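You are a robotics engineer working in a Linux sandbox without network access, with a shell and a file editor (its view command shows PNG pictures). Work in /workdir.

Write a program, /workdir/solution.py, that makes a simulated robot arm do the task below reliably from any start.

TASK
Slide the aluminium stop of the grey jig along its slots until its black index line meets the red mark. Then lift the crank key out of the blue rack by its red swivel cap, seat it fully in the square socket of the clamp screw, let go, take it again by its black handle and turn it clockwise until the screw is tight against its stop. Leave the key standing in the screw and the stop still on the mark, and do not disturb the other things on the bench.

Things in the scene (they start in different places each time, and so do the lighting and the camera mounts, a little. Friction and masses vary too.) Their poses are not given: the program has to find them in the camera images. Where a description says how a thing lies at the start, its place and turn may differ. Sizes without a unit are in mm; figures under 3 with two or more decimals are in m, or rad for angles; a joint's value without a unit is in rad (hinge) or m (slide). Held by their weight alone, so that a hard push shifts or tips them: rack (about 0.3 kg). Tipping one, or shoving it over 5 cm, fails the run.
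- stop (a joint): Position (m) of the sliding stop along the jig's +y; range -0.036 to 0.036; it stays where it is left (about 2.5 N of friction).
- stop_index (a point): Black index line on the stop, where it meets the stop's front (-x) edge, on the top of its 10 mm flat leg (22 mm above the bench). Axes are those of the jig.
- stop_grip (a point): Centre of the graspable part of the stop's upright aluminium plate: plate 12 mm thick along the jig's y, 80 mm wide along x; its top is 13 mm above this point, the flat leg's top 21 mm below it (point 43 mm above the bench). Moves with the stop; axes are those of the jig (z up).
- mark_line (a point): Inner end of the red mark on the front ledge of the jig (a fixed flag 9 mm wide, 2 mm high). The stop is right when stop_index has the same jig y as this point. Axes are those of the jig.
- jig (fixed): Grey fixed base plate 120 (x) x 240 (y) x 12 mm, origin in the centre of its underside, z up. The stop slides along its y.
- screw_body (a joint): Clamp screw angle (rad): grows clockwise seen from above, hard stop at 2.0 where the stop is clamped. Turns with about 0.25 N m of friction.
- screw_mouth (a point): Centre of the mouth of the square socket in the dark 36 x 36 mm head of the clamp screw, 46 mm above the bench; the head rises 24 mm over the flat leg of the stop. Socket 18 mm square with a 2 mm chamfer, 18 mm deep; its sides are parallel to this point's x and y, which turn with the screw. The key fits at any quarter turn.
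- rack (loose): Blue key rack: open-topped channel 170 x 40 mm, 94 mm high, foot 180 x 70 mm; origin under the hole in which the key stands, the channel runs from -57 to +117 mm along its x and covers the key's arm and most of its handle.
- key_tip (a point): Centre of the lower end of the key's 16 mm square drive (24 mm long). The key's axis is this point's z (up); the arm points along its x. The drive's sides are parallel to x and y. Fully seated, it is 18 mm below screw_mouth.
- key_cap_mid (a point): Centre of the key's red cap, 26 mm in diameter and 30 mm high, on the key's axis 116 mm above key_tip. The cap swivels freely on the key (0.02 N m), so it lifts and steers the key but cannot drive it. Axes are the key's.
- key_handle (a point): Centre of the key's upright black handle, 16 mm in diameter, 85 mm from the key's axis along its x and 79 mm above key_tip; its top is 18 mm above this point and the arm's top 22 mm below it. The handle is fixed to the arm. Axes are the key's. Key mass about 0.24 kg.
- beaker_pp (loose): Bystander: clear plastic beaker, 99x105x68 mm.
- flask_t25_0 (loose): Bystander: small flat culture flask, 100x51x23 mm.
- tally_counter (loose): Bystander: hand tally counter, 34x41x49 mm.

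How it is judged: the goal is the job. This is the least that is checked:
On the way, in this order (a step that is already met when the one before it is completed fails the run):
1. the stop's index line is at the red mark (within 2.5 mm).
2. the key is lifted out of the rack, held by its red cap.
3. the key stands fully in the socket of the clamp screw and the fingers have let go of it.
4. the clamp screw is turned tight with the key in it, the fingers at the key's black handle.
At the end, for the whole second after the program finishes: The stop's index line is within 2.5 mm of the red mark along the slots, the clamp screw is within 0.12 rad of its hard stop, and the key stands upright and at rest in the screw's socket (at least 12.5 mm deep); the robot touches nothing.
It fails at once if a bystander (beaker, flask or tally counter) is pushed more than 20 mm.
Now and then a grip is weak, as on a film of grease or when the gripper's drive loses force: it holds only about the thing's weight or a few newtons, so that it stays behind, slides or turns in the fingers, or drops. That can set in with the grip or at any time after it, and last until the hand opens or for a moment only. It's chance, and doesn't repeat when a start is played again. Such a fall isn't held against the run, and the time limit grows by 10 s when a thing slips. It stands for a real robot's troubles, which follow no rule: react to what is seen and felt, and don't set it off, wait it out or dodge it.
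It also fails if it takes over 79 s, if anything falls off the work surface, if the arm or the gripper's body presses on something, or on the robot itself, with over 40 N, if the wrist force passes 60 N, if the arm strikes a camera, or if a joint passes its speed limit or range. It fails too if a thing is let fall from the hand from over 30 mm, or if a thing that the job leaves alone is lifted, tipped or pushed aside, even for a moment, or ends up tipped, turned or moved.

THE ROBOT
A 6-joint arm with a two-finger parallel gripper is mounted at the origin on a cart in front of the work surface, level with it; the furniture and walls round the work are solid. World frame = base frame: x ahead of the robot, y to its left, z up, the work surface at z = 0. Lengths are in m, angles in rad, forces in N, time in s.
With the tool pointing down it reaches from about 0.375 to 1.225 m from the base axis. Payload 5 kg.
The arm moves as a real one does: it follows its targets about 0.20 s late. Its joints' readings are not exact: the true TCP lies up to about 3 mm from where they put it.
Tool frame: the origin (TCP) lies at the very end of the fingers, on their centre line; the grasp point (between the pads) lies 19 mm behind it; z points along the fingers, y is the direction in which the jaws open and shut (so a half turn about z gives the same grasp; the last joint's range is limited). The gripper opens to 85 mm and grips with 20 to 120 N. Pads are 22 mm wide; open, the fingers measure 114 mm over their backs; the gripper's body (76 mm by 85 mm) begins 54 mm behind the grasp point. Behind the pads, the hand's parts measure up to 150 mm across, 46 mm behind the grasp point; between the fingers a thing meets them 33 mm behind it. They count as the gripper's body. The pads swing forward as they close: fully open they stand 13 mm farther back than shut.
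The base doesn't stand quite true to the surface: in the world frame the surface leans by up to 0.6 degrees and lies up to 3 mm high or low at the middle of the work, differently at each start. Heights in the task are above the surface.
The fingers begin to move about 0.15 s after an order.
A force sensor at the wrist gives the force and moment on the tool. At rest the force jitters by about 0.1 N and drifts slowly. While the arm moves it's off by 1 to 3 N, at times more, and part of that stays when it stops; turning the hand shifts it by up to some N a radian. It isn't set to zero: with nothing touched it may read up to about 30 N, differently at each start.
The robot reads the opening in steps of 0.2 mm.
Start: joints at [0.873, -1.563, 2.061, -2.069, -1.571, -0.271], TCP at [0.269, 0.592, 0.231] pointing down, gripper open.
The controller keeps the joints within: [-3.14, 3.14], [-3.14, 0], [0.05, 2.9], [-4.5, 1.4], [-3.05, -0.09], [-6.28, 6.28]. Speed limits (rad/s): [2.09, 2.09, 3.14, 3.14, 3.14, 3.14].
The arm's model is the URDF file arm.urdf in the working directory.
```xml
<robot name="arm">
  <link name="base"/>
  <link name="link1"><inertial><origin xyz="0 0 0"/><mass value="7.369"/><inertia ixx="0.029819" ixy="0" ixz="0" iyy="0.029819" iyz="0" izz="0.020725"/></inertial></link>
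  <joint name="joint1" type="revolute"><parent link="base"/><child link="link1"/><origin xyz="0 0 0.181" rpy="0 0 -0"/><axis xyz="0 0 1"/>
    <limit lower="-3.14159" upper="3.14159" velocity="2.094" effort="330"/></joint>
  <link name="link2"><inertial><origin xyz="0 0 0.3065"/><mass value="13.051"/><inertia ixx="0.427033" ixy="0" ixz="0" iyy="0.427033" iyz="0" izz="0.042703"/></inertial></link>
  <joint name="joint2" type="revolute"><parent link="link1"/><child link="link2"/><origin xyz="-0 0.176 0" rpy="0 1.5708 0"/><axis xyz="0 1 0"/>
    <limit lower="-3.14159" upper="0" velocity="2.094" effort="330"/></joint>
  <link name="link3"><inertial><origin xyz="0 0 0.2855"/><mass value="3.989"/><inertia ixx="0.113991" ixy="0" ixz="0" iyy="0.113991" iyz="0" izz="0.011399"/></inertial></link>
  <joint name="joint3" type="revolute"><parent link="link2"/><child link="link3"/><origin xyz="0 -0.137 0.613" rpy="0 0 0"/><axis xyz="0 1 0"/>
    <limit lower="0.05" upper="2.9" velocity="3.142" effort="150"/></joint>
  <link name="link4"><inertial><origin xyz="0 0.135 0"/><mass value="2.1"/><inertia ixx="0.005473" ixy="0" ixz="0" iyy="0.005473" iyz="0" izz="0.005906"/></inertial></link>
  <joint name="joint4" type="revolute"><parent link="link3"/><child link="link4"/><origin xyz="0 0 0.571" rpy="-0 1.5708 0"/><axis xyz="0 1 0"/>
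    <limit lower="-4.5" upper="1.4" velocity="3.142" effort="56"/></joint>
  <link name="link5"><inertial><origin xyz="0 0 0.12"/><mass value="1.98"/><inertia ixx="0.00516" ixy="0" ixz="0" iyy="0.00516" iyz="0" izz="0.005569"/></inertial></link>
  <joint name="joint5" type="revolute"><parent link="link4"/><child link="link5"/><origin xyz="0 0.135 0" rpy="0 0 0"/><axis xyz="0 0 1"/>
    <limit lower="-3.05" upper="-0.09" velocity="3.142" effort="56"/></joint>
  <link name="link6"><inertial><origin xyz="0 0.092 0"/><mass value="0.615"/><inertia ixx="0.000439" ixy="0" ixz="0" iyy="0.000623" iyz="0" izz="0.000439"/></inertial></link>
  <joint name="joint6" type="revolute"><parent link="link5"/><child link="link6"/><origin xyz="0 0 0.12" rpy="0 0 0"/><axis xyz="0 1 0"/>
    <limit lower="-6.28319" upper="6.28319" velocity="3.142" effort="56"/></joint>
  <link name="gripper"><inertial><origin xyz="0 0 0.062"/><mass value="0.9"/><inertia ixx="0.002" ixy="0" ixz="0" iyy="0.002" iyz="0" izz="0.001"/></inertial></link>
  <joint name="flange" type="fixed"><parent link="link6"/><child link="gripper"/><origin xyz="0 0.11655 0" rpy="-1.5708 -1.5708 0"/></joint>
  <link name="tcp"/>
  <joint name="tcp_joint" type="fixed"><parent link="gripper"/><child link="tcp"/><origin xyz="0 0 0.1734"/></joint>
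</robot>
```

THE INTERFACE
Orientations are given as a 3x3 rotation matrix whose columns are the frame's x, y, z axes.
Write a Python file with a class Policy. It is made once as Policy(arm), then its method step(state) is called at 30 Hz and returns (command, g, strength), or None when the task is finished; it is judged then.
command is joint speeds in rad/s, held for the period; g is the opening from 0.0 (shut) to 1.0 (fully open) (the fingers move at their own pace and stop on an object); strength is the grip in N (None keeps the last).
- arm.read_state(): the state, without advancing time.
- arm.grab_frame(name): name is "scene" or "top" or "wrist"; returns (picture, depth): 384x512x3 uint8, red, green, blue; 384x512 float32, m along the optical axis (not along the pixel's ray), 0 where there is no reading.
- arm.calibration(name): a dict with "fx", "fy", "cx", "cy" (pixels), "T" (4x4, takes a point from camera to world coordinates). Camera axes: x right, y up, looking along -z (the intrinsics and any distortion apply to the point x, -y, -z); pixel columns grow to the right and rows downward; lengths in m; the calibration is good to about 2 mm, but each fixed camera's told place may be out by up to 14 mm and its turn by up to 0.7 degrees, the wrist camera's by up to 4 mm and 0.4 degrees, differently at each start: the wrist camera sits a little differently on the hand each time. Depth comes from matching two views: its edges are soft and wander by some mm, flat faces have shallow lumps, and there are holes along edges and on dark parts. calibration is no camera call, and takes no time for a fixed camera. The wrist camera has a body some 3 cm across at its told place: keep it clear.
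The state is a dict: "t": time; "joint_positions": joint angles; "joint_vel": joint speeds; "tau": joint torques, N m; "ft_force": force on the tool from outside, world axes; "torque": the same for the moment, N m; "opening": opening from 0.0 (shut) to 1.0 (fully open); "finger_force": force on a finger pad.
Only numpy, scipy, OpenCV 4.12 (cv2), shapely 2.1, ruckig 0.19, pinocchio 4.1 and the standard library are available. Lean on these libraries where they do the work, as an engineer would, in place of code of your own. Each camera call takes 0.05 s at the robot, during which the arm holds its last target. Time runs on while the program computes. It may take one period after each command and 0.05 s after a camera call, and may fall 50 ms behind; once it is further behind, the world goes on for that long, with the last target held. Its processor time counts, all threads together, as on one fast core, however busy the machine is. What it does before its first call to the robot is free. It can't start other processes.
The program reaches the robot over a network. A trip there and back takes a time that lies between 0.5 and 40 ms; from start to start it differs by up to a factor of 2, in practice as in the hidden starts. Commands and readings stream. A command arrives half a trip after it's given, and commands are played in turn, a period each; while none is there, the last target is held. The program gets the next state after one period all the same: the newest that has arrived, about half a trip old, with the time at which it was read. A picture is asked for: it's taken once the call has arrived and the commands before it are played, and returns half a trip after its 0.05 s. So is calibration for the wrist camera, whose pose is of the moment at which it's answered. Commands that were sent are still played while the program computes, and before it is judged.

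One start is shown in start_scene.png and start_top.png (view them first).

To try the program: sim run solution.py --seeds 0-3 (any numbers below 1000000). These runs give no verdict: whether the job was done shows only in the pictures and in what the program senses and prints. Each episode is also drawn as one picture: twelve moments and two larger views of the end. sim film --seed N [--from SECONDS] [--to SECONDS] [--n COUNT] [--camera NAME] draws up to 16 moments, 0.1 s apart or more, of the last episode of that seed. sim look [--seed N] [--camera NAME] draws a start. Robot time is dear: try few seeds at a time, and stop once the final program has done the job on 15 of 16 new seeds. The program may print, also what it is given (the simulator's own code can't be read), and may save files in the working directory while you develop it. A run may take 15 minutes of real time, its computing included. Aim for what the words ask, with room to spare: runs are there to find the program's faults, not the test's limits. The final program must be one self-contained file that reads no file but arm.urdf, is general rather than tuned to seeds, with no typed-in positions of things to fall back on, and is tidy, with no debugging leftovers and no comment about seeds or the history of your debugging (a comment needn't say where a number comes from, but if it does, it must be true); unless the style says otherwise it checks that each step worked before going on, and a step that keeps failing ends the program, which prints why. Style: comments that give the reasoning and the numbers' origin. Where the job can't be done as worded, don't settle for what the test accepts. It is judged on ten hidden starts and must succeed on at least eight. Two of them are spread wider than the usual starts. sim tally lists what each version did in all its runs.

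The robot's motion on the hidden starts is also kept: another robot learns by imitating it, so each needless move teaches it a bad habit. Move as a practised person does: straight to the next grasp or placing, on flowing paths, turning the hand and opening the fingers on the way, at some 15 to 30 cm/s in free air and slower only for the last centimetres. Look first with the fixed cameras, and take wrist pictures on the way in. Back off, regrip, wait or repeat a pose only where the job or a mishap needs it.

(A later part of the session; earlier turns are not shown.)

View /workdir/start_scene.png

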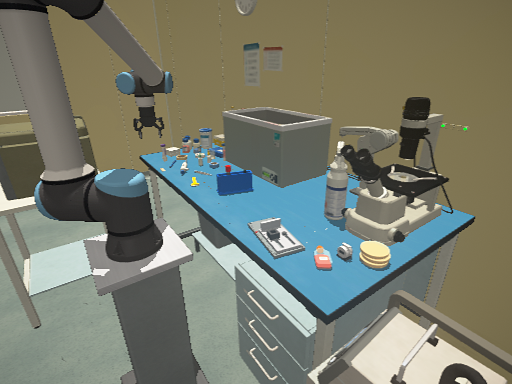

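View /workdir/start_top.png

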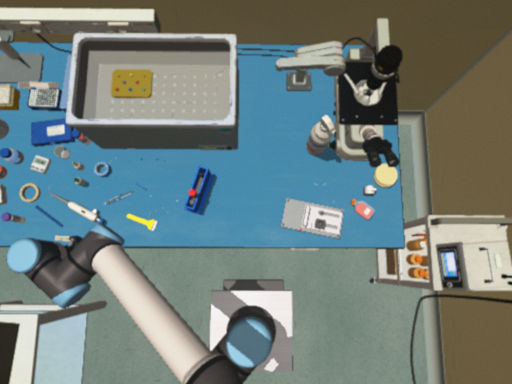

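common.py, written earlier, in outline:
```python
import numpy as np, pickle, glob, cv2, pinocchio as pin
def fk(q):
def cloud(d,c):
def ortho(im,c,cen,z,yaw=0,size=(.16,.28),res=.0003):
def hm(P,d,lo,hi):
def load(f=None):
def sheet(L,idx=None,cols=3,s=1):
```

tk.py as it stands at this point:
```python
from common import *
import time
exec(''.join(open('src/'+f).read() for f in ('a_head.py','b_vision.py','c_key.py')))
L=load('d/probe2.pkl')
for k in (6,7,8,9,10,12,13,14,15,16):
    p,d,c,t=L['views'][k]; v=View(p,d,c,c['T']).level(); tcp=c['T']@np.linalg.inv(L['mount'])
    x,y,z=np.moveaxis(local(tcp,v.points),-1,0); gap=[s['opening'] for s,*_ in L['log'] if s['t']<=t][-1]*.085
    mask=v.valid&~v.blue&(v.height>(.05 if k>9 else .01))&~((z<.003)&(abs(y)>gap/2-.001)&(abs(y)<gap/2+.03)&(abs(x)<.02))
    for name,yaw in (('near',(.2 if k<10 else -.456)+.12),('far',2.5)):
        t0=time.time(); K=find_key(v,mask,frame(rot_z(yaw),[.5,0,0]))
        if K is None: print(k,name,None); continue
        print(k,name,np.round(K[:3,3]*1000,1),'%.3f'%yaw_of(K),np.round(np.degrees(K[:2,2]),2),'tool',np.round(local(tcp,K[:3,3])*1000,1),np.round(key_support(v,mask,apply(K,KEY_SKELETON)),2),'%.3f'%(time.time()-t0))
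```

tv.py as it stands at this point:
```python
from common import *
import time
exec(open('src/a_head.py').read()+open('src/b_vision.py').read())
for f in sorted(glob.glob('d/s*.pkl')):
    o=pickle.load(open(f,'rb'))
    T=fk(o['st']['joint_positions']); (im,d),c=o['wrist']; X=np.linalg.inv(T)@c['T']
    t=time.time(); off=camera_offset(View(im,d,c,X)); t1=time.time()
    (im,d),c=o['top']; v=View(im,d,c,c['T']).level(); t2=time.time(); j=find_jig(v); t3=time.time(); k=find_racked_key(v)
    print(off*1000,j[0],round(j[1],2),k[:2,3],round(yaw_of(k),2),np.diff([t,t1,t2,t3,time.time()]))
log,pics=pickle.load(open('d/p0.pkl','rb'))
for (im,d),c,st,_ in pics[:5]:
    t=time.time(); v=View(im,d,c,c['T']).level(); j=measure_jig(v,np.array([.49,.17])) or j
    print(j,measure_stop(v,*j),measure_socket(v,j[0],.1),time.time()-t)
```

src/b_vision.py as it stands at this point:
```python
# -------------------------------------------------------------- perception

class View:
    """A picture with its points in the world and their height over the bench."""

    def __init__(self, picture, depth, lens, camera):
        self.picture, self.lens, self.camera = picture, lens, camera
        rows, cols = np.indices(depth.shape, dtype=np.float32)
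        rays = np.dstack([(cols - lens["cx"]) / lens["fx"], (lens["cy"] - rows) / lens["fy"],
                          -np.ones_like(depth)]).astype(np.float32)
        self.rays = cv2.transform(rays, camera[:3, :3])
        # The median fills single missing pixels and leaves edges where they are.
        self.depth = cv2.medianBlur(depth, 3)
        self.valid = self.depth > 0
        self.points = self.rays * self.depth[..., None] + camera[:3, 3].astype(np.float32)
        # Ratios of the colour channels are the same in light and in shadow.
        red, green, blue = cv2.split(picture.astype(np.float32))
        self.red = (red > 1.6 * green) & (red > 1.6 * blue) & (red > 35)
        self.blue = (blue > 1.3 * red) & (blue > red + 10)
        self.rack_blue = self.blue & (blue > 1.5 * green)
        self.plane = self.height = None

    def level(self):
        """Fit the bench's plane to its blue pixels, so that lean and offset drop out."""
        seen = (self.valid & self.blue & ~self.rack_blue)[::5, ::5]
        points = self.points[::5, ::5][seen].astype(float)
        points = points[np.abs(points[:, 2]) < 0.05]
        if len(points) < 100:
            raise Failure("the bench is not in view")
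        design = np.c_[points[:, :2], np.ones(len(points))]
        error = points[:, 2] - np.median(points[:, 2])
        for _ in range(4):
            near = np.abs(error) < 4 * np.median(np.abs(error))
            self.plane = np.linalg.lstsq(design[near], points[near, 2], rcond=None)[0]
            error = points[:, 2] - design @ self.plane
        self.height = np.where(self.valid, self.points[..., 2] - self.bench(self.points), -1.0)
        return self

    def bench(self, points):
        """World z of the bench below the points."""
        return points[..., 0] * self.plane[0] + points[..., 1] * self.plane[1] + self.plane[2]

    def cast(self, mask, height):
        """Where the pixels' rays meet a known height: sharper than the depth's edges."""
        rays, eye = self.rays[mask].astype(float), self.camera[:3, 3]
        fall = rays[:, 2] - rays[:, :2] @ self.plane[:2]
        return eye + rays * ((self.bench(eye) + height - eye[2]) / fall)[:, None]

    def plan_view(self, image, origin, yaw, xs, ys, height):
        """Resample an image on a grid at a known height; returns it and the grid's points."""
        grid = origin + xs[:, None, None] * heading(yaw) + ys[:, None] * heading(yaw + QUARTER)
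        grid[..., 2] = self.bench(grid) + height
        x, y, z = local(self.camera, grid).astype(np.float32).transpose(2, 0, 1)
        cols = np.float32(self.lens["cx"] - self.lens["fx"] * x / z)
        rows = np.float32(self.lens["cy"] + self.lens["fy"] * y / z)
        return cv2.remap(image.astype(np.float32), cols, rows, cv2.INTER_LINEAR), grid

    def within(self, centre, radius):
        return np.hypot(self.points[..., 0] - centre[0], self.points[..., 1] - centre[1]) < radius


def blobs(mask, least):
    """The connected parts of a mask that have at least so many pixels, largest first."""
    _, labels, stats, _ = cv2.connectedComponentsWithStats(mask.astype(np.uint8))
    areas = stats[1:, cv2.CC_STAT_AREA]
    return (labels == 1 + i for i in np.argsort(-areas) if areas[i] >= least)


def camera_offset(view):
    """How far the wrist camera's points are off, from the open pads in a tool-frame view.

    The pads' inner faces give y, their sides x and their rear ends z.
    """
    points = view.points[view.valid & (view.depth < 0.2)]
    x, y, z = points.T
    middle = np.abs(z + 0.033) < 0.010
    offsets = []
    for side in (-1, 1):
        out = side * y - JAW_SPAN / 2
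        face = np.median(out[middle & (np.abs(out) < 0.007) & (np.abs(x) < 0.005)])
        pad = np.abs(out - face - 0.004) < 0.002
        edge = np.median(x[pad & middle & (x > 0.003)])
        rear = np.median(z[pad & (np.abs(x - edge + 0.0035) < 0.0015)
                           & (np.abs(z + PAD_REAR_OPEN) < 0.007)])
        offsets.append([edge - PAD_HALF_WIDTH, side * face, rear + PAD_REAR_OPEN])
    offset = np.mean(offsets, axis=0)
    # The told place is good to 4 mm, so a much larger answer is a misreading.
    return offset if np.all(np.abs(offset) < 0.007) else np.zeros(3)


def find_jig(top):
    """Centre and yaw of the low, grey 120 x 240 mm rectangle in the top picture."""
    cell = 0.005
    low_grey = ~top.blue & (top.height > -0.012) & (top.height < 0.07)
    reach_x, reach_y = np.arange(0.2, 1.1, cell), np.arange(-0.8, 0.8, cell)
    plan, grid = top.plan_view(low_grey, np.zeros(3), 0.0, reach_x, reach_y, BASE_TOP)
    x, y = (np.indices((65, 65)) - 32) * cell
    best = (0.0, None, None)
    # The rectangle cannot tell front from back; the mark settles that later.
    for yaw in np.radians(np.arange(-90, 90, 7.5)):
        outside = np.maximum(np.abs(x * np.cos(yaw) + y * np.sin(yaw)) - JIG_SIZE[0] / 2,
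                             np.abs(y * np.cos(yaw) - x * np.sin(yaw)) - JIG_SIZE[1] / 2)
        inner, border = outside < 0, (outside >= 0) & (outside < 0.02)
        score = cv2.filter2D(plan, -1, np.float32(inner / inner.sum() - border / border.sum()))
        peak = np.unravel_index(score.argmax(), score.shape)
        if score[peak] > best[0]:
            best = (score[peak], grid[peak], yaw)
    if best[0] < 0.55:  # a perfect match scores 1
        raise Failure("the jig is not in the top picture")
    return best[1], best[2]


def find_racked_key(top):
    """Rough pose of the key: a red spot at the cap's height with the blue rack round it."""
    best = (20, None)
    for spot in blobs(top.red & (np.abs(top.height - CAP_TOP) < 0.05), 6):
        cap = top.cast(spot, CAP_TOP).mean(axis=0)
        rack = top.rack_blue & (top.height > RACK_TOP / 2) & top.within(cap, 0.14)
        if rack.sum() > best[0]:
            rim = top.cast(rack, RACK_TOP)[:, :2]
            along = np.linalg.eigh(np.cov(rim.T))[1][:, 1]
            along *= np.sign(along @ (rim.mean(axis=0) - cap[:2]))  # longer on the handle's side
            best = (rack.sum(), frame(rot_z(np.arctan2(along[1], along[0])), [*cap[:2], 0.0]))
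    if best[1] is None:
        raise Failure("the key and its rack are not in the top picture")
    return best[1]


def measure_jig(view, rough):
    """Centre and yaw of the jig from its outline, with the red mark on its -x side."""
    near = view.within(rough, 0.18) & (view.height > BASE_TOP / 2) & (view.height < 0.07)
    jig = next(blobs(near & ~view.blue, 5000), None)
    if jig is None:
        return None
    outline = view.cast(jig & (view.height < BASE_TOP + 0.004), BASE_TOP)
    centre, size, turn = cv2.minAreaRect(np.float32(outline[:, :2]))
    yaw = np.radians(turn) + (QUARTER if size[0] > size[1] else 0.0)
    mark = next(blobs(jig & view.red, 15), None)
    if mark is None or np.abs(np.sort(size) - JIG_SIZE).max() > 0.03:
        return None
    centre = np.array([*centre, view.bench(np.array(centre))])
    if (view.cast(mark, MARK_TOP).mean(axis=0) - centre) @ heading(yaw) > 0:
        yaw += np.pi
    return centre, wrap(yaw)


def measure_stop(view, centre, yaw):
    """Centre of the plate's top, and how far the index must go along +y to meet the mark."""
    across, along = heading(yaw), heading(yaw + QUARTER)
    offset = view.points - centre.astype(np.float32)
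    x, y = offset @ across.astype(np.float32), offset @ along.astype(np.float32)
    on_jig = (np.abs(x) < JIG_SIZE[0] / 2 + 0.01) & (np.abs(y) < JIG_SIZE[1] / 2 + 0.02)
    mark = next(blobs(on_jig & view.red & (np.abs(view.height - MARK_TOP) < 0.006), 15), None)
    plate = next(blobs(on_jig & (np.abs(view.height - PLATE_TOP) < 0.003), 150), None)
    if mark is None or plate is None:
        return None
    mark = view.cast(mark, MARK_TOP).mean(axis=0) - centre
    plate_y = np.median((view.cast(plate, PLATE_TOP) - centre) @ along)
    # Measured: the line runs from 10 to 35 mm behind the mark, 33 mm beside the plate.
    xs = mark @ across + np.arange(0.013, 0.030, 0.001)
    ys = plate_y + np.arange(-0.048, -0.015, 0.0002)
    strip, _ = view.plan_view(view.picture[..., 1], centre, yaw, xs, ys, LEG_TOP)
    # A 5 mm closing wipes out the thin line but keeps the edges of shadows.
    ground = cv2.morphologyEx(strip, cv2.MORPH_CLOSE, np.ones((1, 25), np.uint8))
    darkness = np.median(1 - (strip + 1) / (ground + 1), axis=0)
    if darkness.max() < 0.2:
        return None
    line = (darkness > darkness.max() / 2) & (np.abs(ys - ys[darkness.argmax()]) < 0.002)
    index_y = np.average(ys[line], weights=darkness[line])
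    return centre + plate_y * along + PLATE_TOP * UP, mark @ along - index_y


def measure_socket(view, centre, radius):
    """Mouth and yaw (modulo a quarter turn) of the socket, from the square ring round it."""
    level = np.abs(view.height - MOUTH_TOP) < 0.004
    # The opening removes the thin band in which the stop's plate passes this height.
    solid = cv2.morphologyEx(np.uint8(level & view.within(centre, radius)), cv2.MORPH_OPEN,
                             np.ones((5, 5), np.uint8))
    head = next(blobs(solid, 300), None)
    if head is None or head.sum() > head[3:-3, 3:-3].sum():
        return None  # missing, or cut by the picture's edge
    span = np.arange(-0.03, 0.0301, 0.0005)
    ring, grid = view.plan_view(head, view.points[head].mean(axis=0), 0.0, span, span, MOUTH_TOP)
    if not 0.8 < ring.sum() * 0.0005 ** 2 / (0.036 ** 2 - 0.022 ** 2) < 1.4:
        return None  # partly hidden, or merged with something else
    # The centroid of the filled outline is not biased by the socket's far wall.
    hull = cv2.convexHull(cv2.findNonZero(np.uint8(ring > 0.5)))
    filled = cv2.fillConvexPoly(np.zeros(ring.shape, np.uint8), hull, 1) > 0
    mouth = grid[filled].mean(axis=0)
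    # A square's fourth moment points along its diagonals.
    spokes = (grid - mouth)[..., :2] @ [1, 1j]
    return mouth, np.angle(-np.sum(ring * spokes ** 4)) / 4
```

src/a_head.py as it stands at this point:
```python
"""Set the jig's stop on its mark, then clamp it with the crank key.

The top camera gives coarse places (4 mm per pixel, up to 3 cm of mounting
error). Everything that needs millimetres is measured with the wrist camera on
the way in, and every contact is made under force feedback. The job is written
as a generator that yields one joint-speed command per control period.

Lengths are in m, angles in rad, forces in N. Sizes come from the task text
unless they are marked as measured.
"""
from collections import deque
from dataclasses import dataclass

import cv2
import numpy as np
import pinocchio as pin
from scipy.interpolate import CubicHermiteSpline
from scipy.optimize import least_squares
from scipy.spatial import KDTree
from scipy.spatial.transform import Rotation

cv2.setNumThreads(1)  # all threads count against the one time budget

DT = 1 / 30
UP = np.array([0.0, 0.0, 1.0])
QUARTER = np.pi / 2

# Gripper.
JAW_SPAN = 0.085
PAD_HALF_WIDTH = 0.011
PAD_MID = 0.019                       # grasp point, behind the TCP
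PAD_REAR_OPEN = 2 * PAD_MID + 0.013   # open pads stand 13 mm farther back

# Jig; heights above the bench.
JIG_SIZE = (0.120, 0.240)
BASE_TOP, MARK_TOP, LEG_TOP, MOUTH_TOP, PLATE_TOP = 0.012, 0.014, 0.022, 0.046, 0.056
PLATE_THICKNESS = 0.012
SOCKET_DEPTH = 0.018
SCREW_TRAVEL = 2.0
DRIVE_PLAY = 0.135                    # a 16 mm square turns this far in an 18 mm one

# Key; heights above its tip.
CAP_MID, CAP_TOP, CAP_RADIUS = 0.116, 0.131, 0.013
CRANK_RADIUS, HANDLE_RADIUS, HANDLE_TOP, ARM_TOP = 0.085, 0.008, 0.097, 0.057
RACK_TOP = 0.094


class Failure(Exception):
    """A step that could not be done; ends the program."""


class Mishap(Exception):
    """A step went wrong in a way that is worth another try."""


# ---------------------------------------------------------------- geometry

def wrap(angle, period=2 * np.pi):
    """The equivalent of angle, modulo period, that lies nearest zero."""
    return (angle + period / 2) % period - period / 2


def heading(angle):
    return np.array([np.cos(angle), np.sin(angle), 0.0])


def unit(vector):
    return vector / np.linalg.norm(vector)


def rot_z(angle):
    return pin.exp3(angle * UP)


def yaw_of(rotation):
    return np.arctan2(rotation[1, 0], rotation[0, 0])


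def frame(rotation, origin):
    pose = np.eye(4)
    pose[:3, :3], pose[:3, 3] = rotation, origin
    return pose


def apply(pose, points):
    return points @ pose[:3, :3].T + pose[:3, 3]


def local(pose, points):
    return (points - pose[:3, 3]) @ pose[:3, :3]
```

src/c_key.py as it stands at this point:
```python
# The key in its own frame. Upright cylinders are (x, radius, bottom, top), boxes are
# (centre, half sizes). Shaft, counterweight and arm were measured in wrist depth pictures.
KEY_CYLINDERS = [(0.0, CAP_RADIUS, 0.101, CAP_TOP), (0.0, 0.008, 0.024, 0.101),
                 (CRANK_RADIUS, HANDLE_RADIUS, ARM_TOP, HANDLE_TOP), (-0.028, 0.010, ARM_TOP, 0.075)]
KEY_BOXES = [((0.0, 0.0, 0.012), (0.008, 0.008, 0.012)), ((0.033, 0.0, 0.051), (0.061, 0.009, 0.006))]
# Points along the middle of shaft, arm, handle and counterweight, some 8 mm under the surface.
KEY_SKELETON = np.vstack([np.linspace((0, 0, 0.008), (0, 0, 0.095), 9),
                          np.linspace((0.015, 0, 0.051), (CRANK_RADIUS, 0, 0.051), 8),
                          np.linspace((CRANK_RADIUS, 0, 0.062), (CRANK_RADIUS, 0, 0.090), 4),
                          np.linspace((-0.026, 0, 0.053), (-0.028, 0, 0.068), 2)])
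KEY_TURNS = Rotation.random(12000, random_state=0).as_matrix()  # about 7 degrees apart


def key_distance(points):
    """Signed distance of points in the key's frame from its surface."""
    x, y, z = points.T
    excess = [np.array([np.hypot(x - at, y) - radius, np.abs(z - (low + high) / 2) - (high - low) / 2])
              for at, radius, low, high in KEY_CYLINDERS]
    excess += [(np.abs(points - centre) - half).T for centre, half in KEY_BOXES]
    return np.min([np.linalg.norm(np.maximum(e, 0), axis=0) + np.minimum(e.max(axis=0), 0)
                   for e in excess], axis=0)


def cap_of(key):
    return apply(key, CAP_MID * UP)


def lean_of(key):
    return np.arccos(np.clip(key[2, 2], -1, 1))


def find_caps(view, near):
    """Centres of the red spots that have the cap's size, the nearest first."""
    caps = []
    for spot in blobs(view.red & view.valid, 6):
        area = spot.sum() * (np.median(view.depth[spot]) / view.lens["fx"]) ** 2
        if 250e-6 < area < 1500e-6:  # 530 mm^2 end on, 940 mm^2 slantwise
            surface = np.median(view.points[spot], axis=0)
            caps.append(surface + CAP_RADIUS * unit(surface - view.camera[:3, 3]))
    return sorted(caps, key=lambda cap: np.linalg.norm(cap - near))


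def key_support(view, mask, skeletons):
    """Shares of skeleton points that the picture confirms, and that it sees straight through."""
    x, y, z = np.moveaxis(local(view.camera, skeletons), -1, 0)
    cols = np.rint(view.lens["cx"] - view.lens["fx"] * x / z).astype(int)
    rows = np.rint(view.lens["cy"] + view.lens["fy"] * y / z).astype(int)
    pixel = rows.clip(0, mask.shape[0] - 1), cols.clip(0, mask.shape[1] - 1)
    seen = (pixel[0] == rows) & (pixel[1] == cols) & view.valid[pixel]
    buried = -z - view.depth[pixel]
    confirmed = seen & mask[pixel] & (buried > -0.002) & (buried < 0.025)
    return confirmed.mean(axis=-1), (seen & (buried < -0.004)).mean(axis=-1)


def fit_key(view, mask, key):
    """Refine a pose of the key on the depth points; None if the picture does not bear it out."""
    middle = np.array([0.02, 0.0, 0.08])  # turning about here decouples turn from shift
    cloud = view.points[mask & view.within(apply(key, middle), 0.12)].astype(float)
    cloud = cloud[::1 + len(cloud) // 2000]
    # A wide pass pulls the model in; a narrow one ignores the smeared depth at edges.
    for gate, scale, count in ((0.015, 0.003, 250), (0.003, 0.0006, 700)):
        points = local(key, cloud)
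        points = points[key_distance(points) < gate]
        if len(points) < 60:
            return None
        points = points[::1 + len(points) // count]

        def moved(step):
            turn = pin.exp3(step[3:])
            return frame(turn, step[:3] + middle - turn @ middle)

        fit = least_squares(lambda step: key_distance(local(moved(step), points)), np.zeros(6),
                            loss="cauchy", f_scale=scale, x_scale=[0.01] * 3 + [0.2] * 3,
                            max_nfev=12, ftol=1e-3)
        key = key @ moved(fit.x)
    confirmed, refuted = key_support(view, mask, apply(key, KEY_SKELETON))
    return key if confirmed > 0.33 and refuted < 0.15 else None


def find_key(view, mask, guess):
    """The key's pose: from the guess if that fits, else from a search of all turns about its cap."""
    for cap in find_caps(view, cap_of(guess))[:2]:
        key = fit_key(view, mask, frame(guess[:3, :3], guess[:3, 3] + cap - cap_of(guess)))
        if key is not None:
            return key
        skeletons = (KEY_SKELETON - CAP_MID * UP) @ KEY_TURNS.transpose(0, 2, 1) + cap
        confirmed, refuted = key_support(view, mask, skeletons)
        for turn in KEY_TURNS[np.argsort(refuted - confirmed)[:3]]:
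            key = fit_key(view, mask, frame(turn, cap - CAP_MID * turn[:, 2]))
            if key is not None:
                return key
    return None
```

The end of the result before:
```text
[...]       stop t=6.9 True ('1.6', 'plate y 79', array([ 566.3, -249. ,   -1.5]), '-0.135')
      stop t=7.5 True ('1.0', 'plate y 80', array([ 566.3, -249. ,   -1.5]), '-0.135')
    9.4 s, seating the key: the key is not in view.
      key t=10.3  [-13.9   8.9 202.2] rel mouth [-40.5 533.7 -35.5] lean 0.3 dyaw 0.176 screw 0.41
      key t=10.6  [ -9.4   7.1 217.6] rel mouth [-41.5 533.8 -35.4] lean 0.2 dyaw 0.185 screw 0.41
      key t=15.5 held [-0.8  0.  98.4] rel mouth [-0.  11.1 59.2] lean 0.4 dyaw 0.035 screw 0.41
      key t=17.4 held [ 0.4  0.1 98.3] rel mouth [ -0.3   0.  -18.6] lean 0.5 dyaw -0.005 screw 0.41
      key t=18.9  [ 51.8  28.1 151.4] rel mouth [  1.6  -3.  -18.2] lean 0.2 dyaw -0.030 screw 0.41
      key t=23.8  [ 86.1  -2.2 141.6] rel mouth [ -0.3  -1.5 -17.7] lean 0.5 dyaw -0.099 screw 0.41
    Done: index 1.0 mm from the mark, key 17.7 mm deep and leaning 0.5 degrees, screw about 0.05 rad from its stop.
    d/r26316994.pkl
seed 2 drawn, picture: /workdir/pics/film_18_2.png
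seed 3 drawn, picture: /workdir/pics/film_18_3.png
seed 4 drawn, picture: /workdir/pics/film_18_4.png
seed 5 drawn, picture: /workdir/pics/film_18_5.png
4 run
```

```bash
cd /workdir; python3 -c "
from common import *
L=load('d/r26317195.pkl'); trace(L,12.4,13.3,1); print(); trace(L,14.8,16.3,2)
exec(''.join(open('src/'+f).read() for f in ('a_head.py','b_vision.py','c_key.py')))
for k,(p,d,c,t) in enumerate(L['views']):
    if k>1: print(k,round(t,1),measure_socket(View(p,d,c,c['T']).level(),np.array([.51,.22]),.05))
L2=load('d/r26314820.pkl'); L['views']=[L['views'][i] for i in (2,3,7,8,9)]+L2['views'][6:7]; sheet(L)"
```

View /workdir/m.png

```text
12.42 [512.1 224.4 183.7] [  0.    0.6 -22. ] 4.190 [-1.2 -0.8 -7.9] [-0.03 -0.11  0.02] 24.0 78
12.45 [512.1 224.5 180.5] [ -0.    0.4 -21.8] 4.190 [-0.9 -1.1 -8.1] [-0.02 -0.08  0.03] 24.0 78
12.48 [512.1 224.6 177.2] [ -0.    0.3 -21.1] 4.190 [-0.8 -1.8 -8.3] [-0.02 -0.1   0.03] 24.0 78
12.52 [512.1 224.7 173.9] [ -0.    0.2 -20.1] 4.190 [-0.7 -1.9 -8.8] [-0.04 -0.09  0.01] 24.0 78
12.55 [512.1 224.8 170.6] [  0.    0.2 -18.6] 4.190 [-0.9 -1.6 -8.8] [-0.03 -0.08  0.03] 24.0 78
12.58 [512.1 224.8 167.4] [  0.    0.1 -16.8] 4.190 [-1.  -1.5 -9. ] [-0.04 -0.09  0.03] 24.0 78
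12.62 [512.1 224.8 164.4] [  0.1   0.1 -14.9] 4.190 [-0.9 -1.8 -8.5] [-0.04 -0.08  0.04] 24.0 78
12.65 [512.  224.8 161.6] [  0.1   0.1 -12.8] 4.190 [-1.  -1.3 -8.4] [-0.03 -0.1   0.03] 24.0 78
12.68 [512.  224.9 159.1] [  0.1   0.1 -11.3] 4.190 [-1.2 -1.2 -8.4] [-0.04 -0.08  0.02] 24.0 78
12.72 [512.  224.9 156.9] [  0.2   0.1 -10. ] 4.190 [-0.8 -1.3 -8.5] [-0.03 -0.08  0.03] 24.0 78
12.75 [511.9 224.9 155. ] [ 0.2  0.1 -8.7] 4.190 [-0.6 -1.  -8.5] [-0.03 -0.09  0.02] 24.0 78
12.78 [511.9 224.9 153.3] [ 0.2  0.  -7.7] 4.190 [-0.7 -0.7 -8.7] [-0.02 -0.09  0.01] 24.0 78
12.82 [511.9 224.9 151.8] [ 0.2  0.  -6.9] 4.190 [-1.1 -0.8 -8.4] [-0.04 -0.1   0.02] 24.0 78
12.85 [511.9 224.9 150.4] [ 0.2  0.  -6.2] 4.190 [-1.1 -0.6 -8.3] [-0.03 -0.09  0.02] 24.0 78
12.88 [511.9 224.9 149.3] [ 0.2  0.  -5.7] 4.190 [-1.1 -0.8 -8.4] [-0.04 -0.1   0.02] 24.0 78
12.92 [511.9 224.9 148.2] [ 0.2  0.  -5.3] 4.190 [-1.4 -1.  -8.6] [-0.03 -0.09  0.03] 24.0 78
12.95 [511.9 224.9 147.3] [ 0.2  0.  -5.1] 4.190 [-0.9 -1.4 -8.4] [-0.04 -0.09  0.02] 24.0 78
12.98 [511.9 224.9 146.4] [ 0.2  0.  -4.9] 4.190 [-0.9 -1.4 -8.6] [-0.04 -0.09  0.03] 24.0 78
13.02 [512.1 224.9 145.7] [ 0.1  0.  -0.5] 4.190 [-2.4 -1.8  5.1] [-0.21  0.32  0.04] 24.0 80
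13.05 [512.5 224.9 145.4] [-0.4 -0.  -0.2] 4.190 [-3.4 -1.7 12.3] [-0.22  0.88  0.03] 24.0 81
13.08 [512.9 225.  145.3] [-0.8 -0.1 -0.1] 4.190 [-4.3 -1.9 15. ] [-0.21  1.22  0.04] 24.0 81
13.12 [513.1 225.  145.3] [-1.  -0.1 -0.1] 4.190 [-4.6 -1.8 12.9] [-0.15  1.31  0.04] 24.0 81
13.15 [513.  225.  145.4] [-0.9 -0.1  0. ] 4.190 [-4.4 -1.7 10.7] [-0.14  1.25  0.05] 24.0 80
13.23 [512.9 225.  145.5] [-0.8 -0.1  0.9] 4.190 [-3.9 -1.6  6.5] [-0.15  0.95  0.03] 24.0 80
13.27 [512.8 225.  145.6] [-0.7 -0.1  3.3] 4.190 [-3.6 -1.5  5.4] [-0.14  0.87  0.04] 24.0 80
13.30 [512.7 225.  145.7] [-0.6 -0.1  7.1] 4.190 [-3.4 -1.4  3.4] [-0.14  0.74  0.02] 24.0 80

14.81 [521.5 240.8 182.7] [ -9.  -15.7 -20.4] 4.188 [-1.  -1.  -8.1] [-0.03 -0.1   0.04] 24.0 78
14.88 [518.6 235.8 176.9] [ -6.9 -12.  -20.4] 4.188 [-1.2 -1.4 -8.5] [-0.09 -0.06  0.02] 24.0 78
14.94 [516.1 231.4 170.7] [ -4.5  -7.7 -18.5] 4.188 [-1.9 -2.2 -8.6] [-0.12 -0.04  0.02] 24.0 78
15.01 [514.2 228.2 164.6] [ -2.6  -4.5 -14.9] 4.188 [-1.7 -1.8 -8.4] [-0.11 -0.05  0.03] 24.0 78
15.07 [513.  226.2 159.3] [ -1.4  -2.5 -11.9] 4.188 [-1.2 -1.5 -8.7] [-0.08 -0.06  0.03] 24.0 78
15.14 [512.3 225.1 155.1] [-0.7 -1.4 -9. ] 4.188 [-1.1 -1.2 -8.5] [-0.07 -0.06  0.03] 24.0 78
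15.21 [511.9 224.4 151.7] [-0.3 -0.7 -7. ] 4.188 [-0.8 -0.7 -9. ] [-0.04 -0.08  0.03] 24.0 78
15.28 [511.7 224.1 149.1] [-0.  -0.4 -5.8] 4.188 [-1.4 -1.1 -8.6] [-0.03 -0.08  0.03] 24.0 78
15.34 [511.6 223.9 147.1] [ 0.1 -0.2 -5.1] 4.188 [-1.1 -1.  -8.3] [-0.05 -0.09  0.02] 24.0 78
15.41 [511.5 223.8 145.4] [ 0.1 -0.1 -5. ] 4.188 [-1.  -1.2 -8.2] [-0.03 -0.09  0.01] 24.0 78
15.47 [511.5 223.7 143.9] [ 0.1 -0.  -5.5] 4.188 [-1.4 -1.3 -7.9] [-0.04 -0.08  0.04] 24.0 78
15.54 [511.5 223.7 142.3] [ 0.1 -0.  -6.2] 4.188 [-1.3 -1.1 -8.4] [-0.04 -0.09  0.02] 24.0 78
15.61 [511.5 223.7 140.6] [ 0.1 -0.  -6.8] 4.188 [-1.2 -1.2 -8. ] [-0.05 -0.1   0.02] 24.0 78
15.68 [511.5 223.7 138.6] [ 0.1  0.  -7.2] 4.188 [-0.8 -0.8 -8.4] [-0.04 -0.09  0.01] 24.0 78
15.74 [511.5 223.7 136.5] [ 0.1  0.  -6.7] 4.188 [-1.  -1.  -8.1] [-0.03 -0.1   0.01] 24.0 78
15.81 [511.5 223.7 134.3] [ 0.1  0.  -5.6] 4.188 [-1.1 -0.8 -8.3] [-0.04 -0.1   0.01] 24.0 78
15.88 [511.4 223.7 132.3] [ 0.2  0.  -4.5] 4.188 [-1.2 -1.  -8.4] [-0.03 -0.08  0.01] 24.0 78
15.94 [511.4 223.7 130.7] [ 0.2  0.  -3.6] 4.188 [-0.8 -0.9 -8.3] [-0.03 -0.08  0.02] 24.0 78
16.01 [511.4 223.7 129.4] [ 0.2  0.  -3.1] 4.188 [-1.1 -1.3 -8.3] [-0.03 -0.08  0.04] 24.0 78
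16.07 [511.4 223.7 128.3] [ 0.2  0.  -2.8] 4.188 [-1.2 -1.  -8.4] [-0.04 -0.09  0.02] 24.0 78
16.14 [511.9 223.7 127.8] [-0.3 -0.  -0.4] 4.188 [-3.7 -1.2  7.7] [-0.03  0.79  0.03] 24.0 80
16.21 [512.3 223.8 127.8] [-0.7 -0.1 -0.4] 4.188 [-4.4 -1.1  9.4] [0.03 1.23 0.01] 24.0 80
2 1.8 (array([0.5137, 0.2229, 0.0475]), np.float64(-0.44944496975196946))
3 2.4 (array([0.5119, 0.2245, 0.0472]), np.float64(-0.5190997546076569))
4 5.0 None
5 5.7 None
6 7.9 None
7 12.0 None
8 13.1 None
9 14.2 (array([0.5113, 0.2232, 0.0478]), np.float64(-0.5151465743808734))
10 14.2 (array([0.5112, 0.2231, 0.0477]), np.float64(-0.4653216169551249))
11 16.2 None
12 17.7 None
13 22.6 None
```

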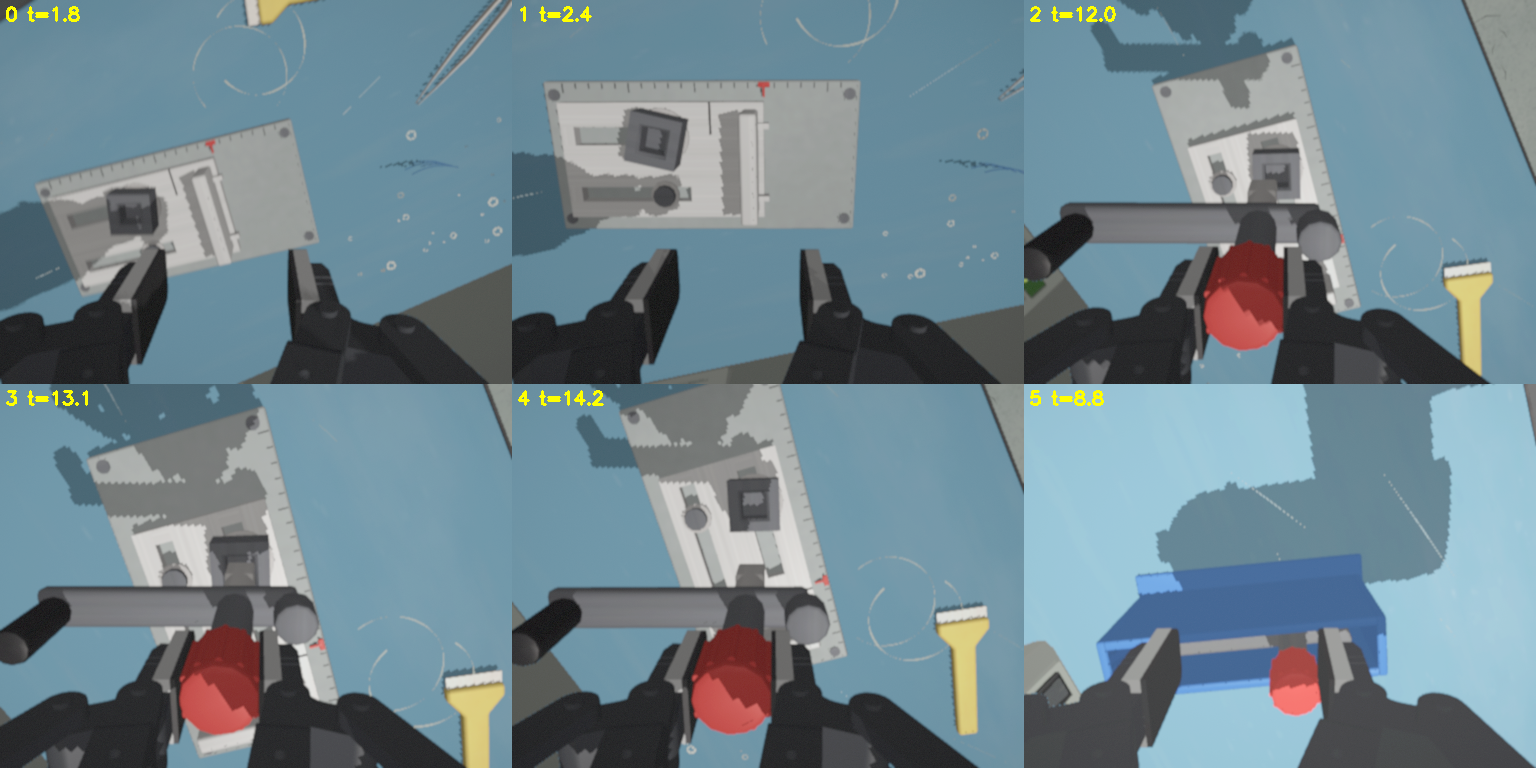

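```bash
cd /workdir; python3 - <<'E'
s=open('src/b_vision.py').read()
a=s.index("    def plan_view("); b=s.index("    def within(")
s=s[:a]+'''    def pixels(self, points):
        """Column, row and depth at which world points appear."""
        x, y, z = np.moveaxis(local(self.camera, points), -1, 0)
        return self.lens["cx"] - self.lens["fx"] * x / z, self.lens["cy"] + self.lens["fy"] * y / z, -z

    def sample(self, image, points):
        """An image's values at an array of world points; 0 outside the picture."""
        cols, rows, _ = np.float32(self.pixels(points.reshape(len(points), -1, 3)))
        return cv2.remap(image.astype(np.float32), cols, rows, cv2.INTER_LINEAR).reshape(points.shape[:-1])

    def plan_view(self, image, origin, yaw, xs, ys, height):
        """Resample an image on a grid at a known height; returns it and the grid's points."""
        grid = origin + xs[:, None, None] * heading(yaw) + ys[:, None] * heading(yaw + QUARTER)
        grid[..., 2] = self.bench(grid) + height
        return self.sample(image, grid), grid

'''+s[b:]
s+='''def refine_socket(view, mouth, yaw):
    """Sharpen the socket's pose on the outline of the dark head, even with the key in front.

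    Depth edges wander by half a millimetre or more; the picture's edges do not.
    Returns the pose unchanged where too little of the outline can be seen.
    """
    brightness = np.log(view.picture.sum(axis=2, dtype=np.float32) + 30)
    clear = cv2.erode(np.uint8(view.valid & (view.height < PLATE_TOP + 0.003)), np.ones((7, 7), np.uint8))
    step = 0.0002
    shifts, turns = step * np.arange(-15, 16), np.linspace(-0.1, 0.1, 21)
    along = np.linspace(-0.016, 0.016, 17)
    score = np.zeros((2, len(turns), len(shifts)))
    for side in range(4):
        angles = yaw + turns + side * QUARTER
        outward = np.array([heading(a) for a in angles])[:, None, None]
        tangent = np.cross(UP, outward)
        # A side that faces the camera shows its foot against the leg, the others their top edge.
        facing = (view.camera[:3, 3] - mouth) @ heading(yaw + side * QUARTER) > HEAD_HALF
        centre = np.r_[mouth[:2], view.bench(mouth) + (LEG_TOP if facing else MOUTH_TOP)]
        sense = 1 if side < 2 else -1
        edge = centre + (HEAD_HALF + sense * shifts)[:, None] * outward + along[:, None, None] * tangent
        rise = view.sample(brightness, edge + 0.0006 * outward) - view.sample(brightness, edge - 0.0006 * outward)
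        seen = view.sample(clear, edge).min(axis=(0, 2)) > 0.5
        score[side % 2] += np.clip(rise[:, seen], -0.2, 1.0).sum(axis=1)
    best = score.max(axis=2).sum(axis=0).argmax()
    if score[:, best].max(axis=1).min() < 1.5:
        return mouth, yaw
    yaw += turns[best]
    x, y = (np.average(shifts, weights=np.maximum(s - 0.7 * s.max(), 0)) for s in score[:, best])
    return np.r_[(mouth + x * heading(yaw) + y * heading(yaw + QUARTER))[:2], view.bench(mouth) + MOUTH_TOP], yaw


'''
s=s.replace("/ (0.036 ** 2 - 0.022 ** 2)","/ (0.036 ** 2 - 0.022 ** 2)")
s=s.replace("    return mouth, np.angle(-np.sum(ring * spokes ** 4)) / 4","    return refine_socket(view, mouth, np.angle(-np.sum(ring * spokes ** 4)) / 4)")
open('src/b_vision.py','w').write(s)
s=open('src/a_head.py').read()
s=s.replace("SOCKET_DEPTH = 0.018\n","HEAD_HALF, SOCKET_DEPTH = 0.018, 0.018\n")
open('src/a_head.py','w').write(s)
s=open('src/c_key.py').read()
a=s.index("    x, y, z = np.moveaxis(local(view.camera, skel"); b=s.index("    pixel = rows")
s=s[:a]+'''    cols, rows, depth = view.pixels(skeletons)
    cols, rows = np.rint(cols).astype(int), np.rint(rows).astype(int)
'''+s[b:].replace("buried = -z - view","buried = depth - view")
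open('src/c_key.py','w').write(s)
E
cat > ts.py <<'E'
from common import *
import time
exec(''.join(open('src/'+f).read() for f in ('a_head.py','b_vision.py','c_key.py')))
for f,c0 in (('probe2',(.5,.175)),('r26317195',(.538,.248)),('r26314820',(.55,-.251)),('r26315745',(.615,.096)),('r26316994',(.566,-.249))):
    L=load('d/%s.pkl'%f); print(f); s=None
    for k,(p,d,c,t) in enumerate(L['views']):
        if k<2 or c['fx']<410: continue
        v=View(p,d,c,c['T']).level()
        if k<4: r=measure_socket(v,np.array(c0),.12); s=r or s
        else:
            t0=time.time(); r=refine_socket(v,s[0]+[.001,-.001,0],s[1]+.03); dt=time.time()-t0
            if r[1]==s[1]+.03: r=None
        if r: print(k,round(t,1),np.round(r[0]*1e3,1),round(r[1],3),'camz %.0f'%(c['T'][2,3]*1e3))
print(dt)
E
OMP_NUM_THREADS=1 python3 ts.py
```

```text
probe2
2 2.3 [472.8 151.3  50.8] -0.466 camz 300
10 12.8 [471.6 151.3  50.8] -0.486 camz 365
12 13.8 [471.8 151.4  50.6] -0.486 camz 307
13 17.9 [471.9 151.2  50.3] -0.466 camz 274
14 18.8 [472.1 151.2  50.4] -0.456 camz 273
15 19.7 [472.  151.1  50.6] -0.456 camz 332
r26317195
2 1.8 [515.1 220.9  47.5] -0.479 camz 374
3 2.4 [511.5 222.7  47.2] -0.489 camz 334
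5 5.7 [511.2 221.4  46.9] -0.479 camz 196
7 12.0 [512.1 223.8  47.8] -0.489 camz 352
8 13.1 [511.7 223.5  47.5] -0.479 camz 289
9 14.2 [511.  223.2  47.7] -0.479 camz 338
10 14.2 [511.  223.1  47.7] -0.479 camz 338
11 16.2 [511.8 223.5  47.5] -0.489 camz 271
12 17.7 [513.2 223.6  47.5] -0.499 camz 324
r26314820
2 3.3 [ 532.2 -283.1   45.6] -0.378 camz 370
3 4.1 [ 532.4 -282.8   44.6] -0.367 camz 299
5 7.4 [ 532.3 -282.6   44.2] -0.377 camz 190
9 14.3 [ 532.6 -283.1   44.7] -0.367 camz 348
10 16.4 [ 532.1 -282.6   44. ] -0.367 camz 265
r26315745
2 2.3 [587.4  71.6  51. ] -0.389 camz 376
3 2.9 [588.5  71.5  50.1] -0.354 camz 323
7 12.3 [589.8  71.4  50. ] -0.364 camz 358
8 14.2 [589.4  71.6  49.7] -0.354 camz 275
r26316994
2 3.2 [ 541.6 -276.1   45.2] -0.566 camz 373
3 4.1 [ 543.1 -277.    44.3] -0.546 camz 302
9 15.4 [ 544.1 -277.5   44.5] -0.536 camz 346
10 17.4 [ 543.8 -277.4   43.9] -0.536 camz 268
0.005205392837524414
```

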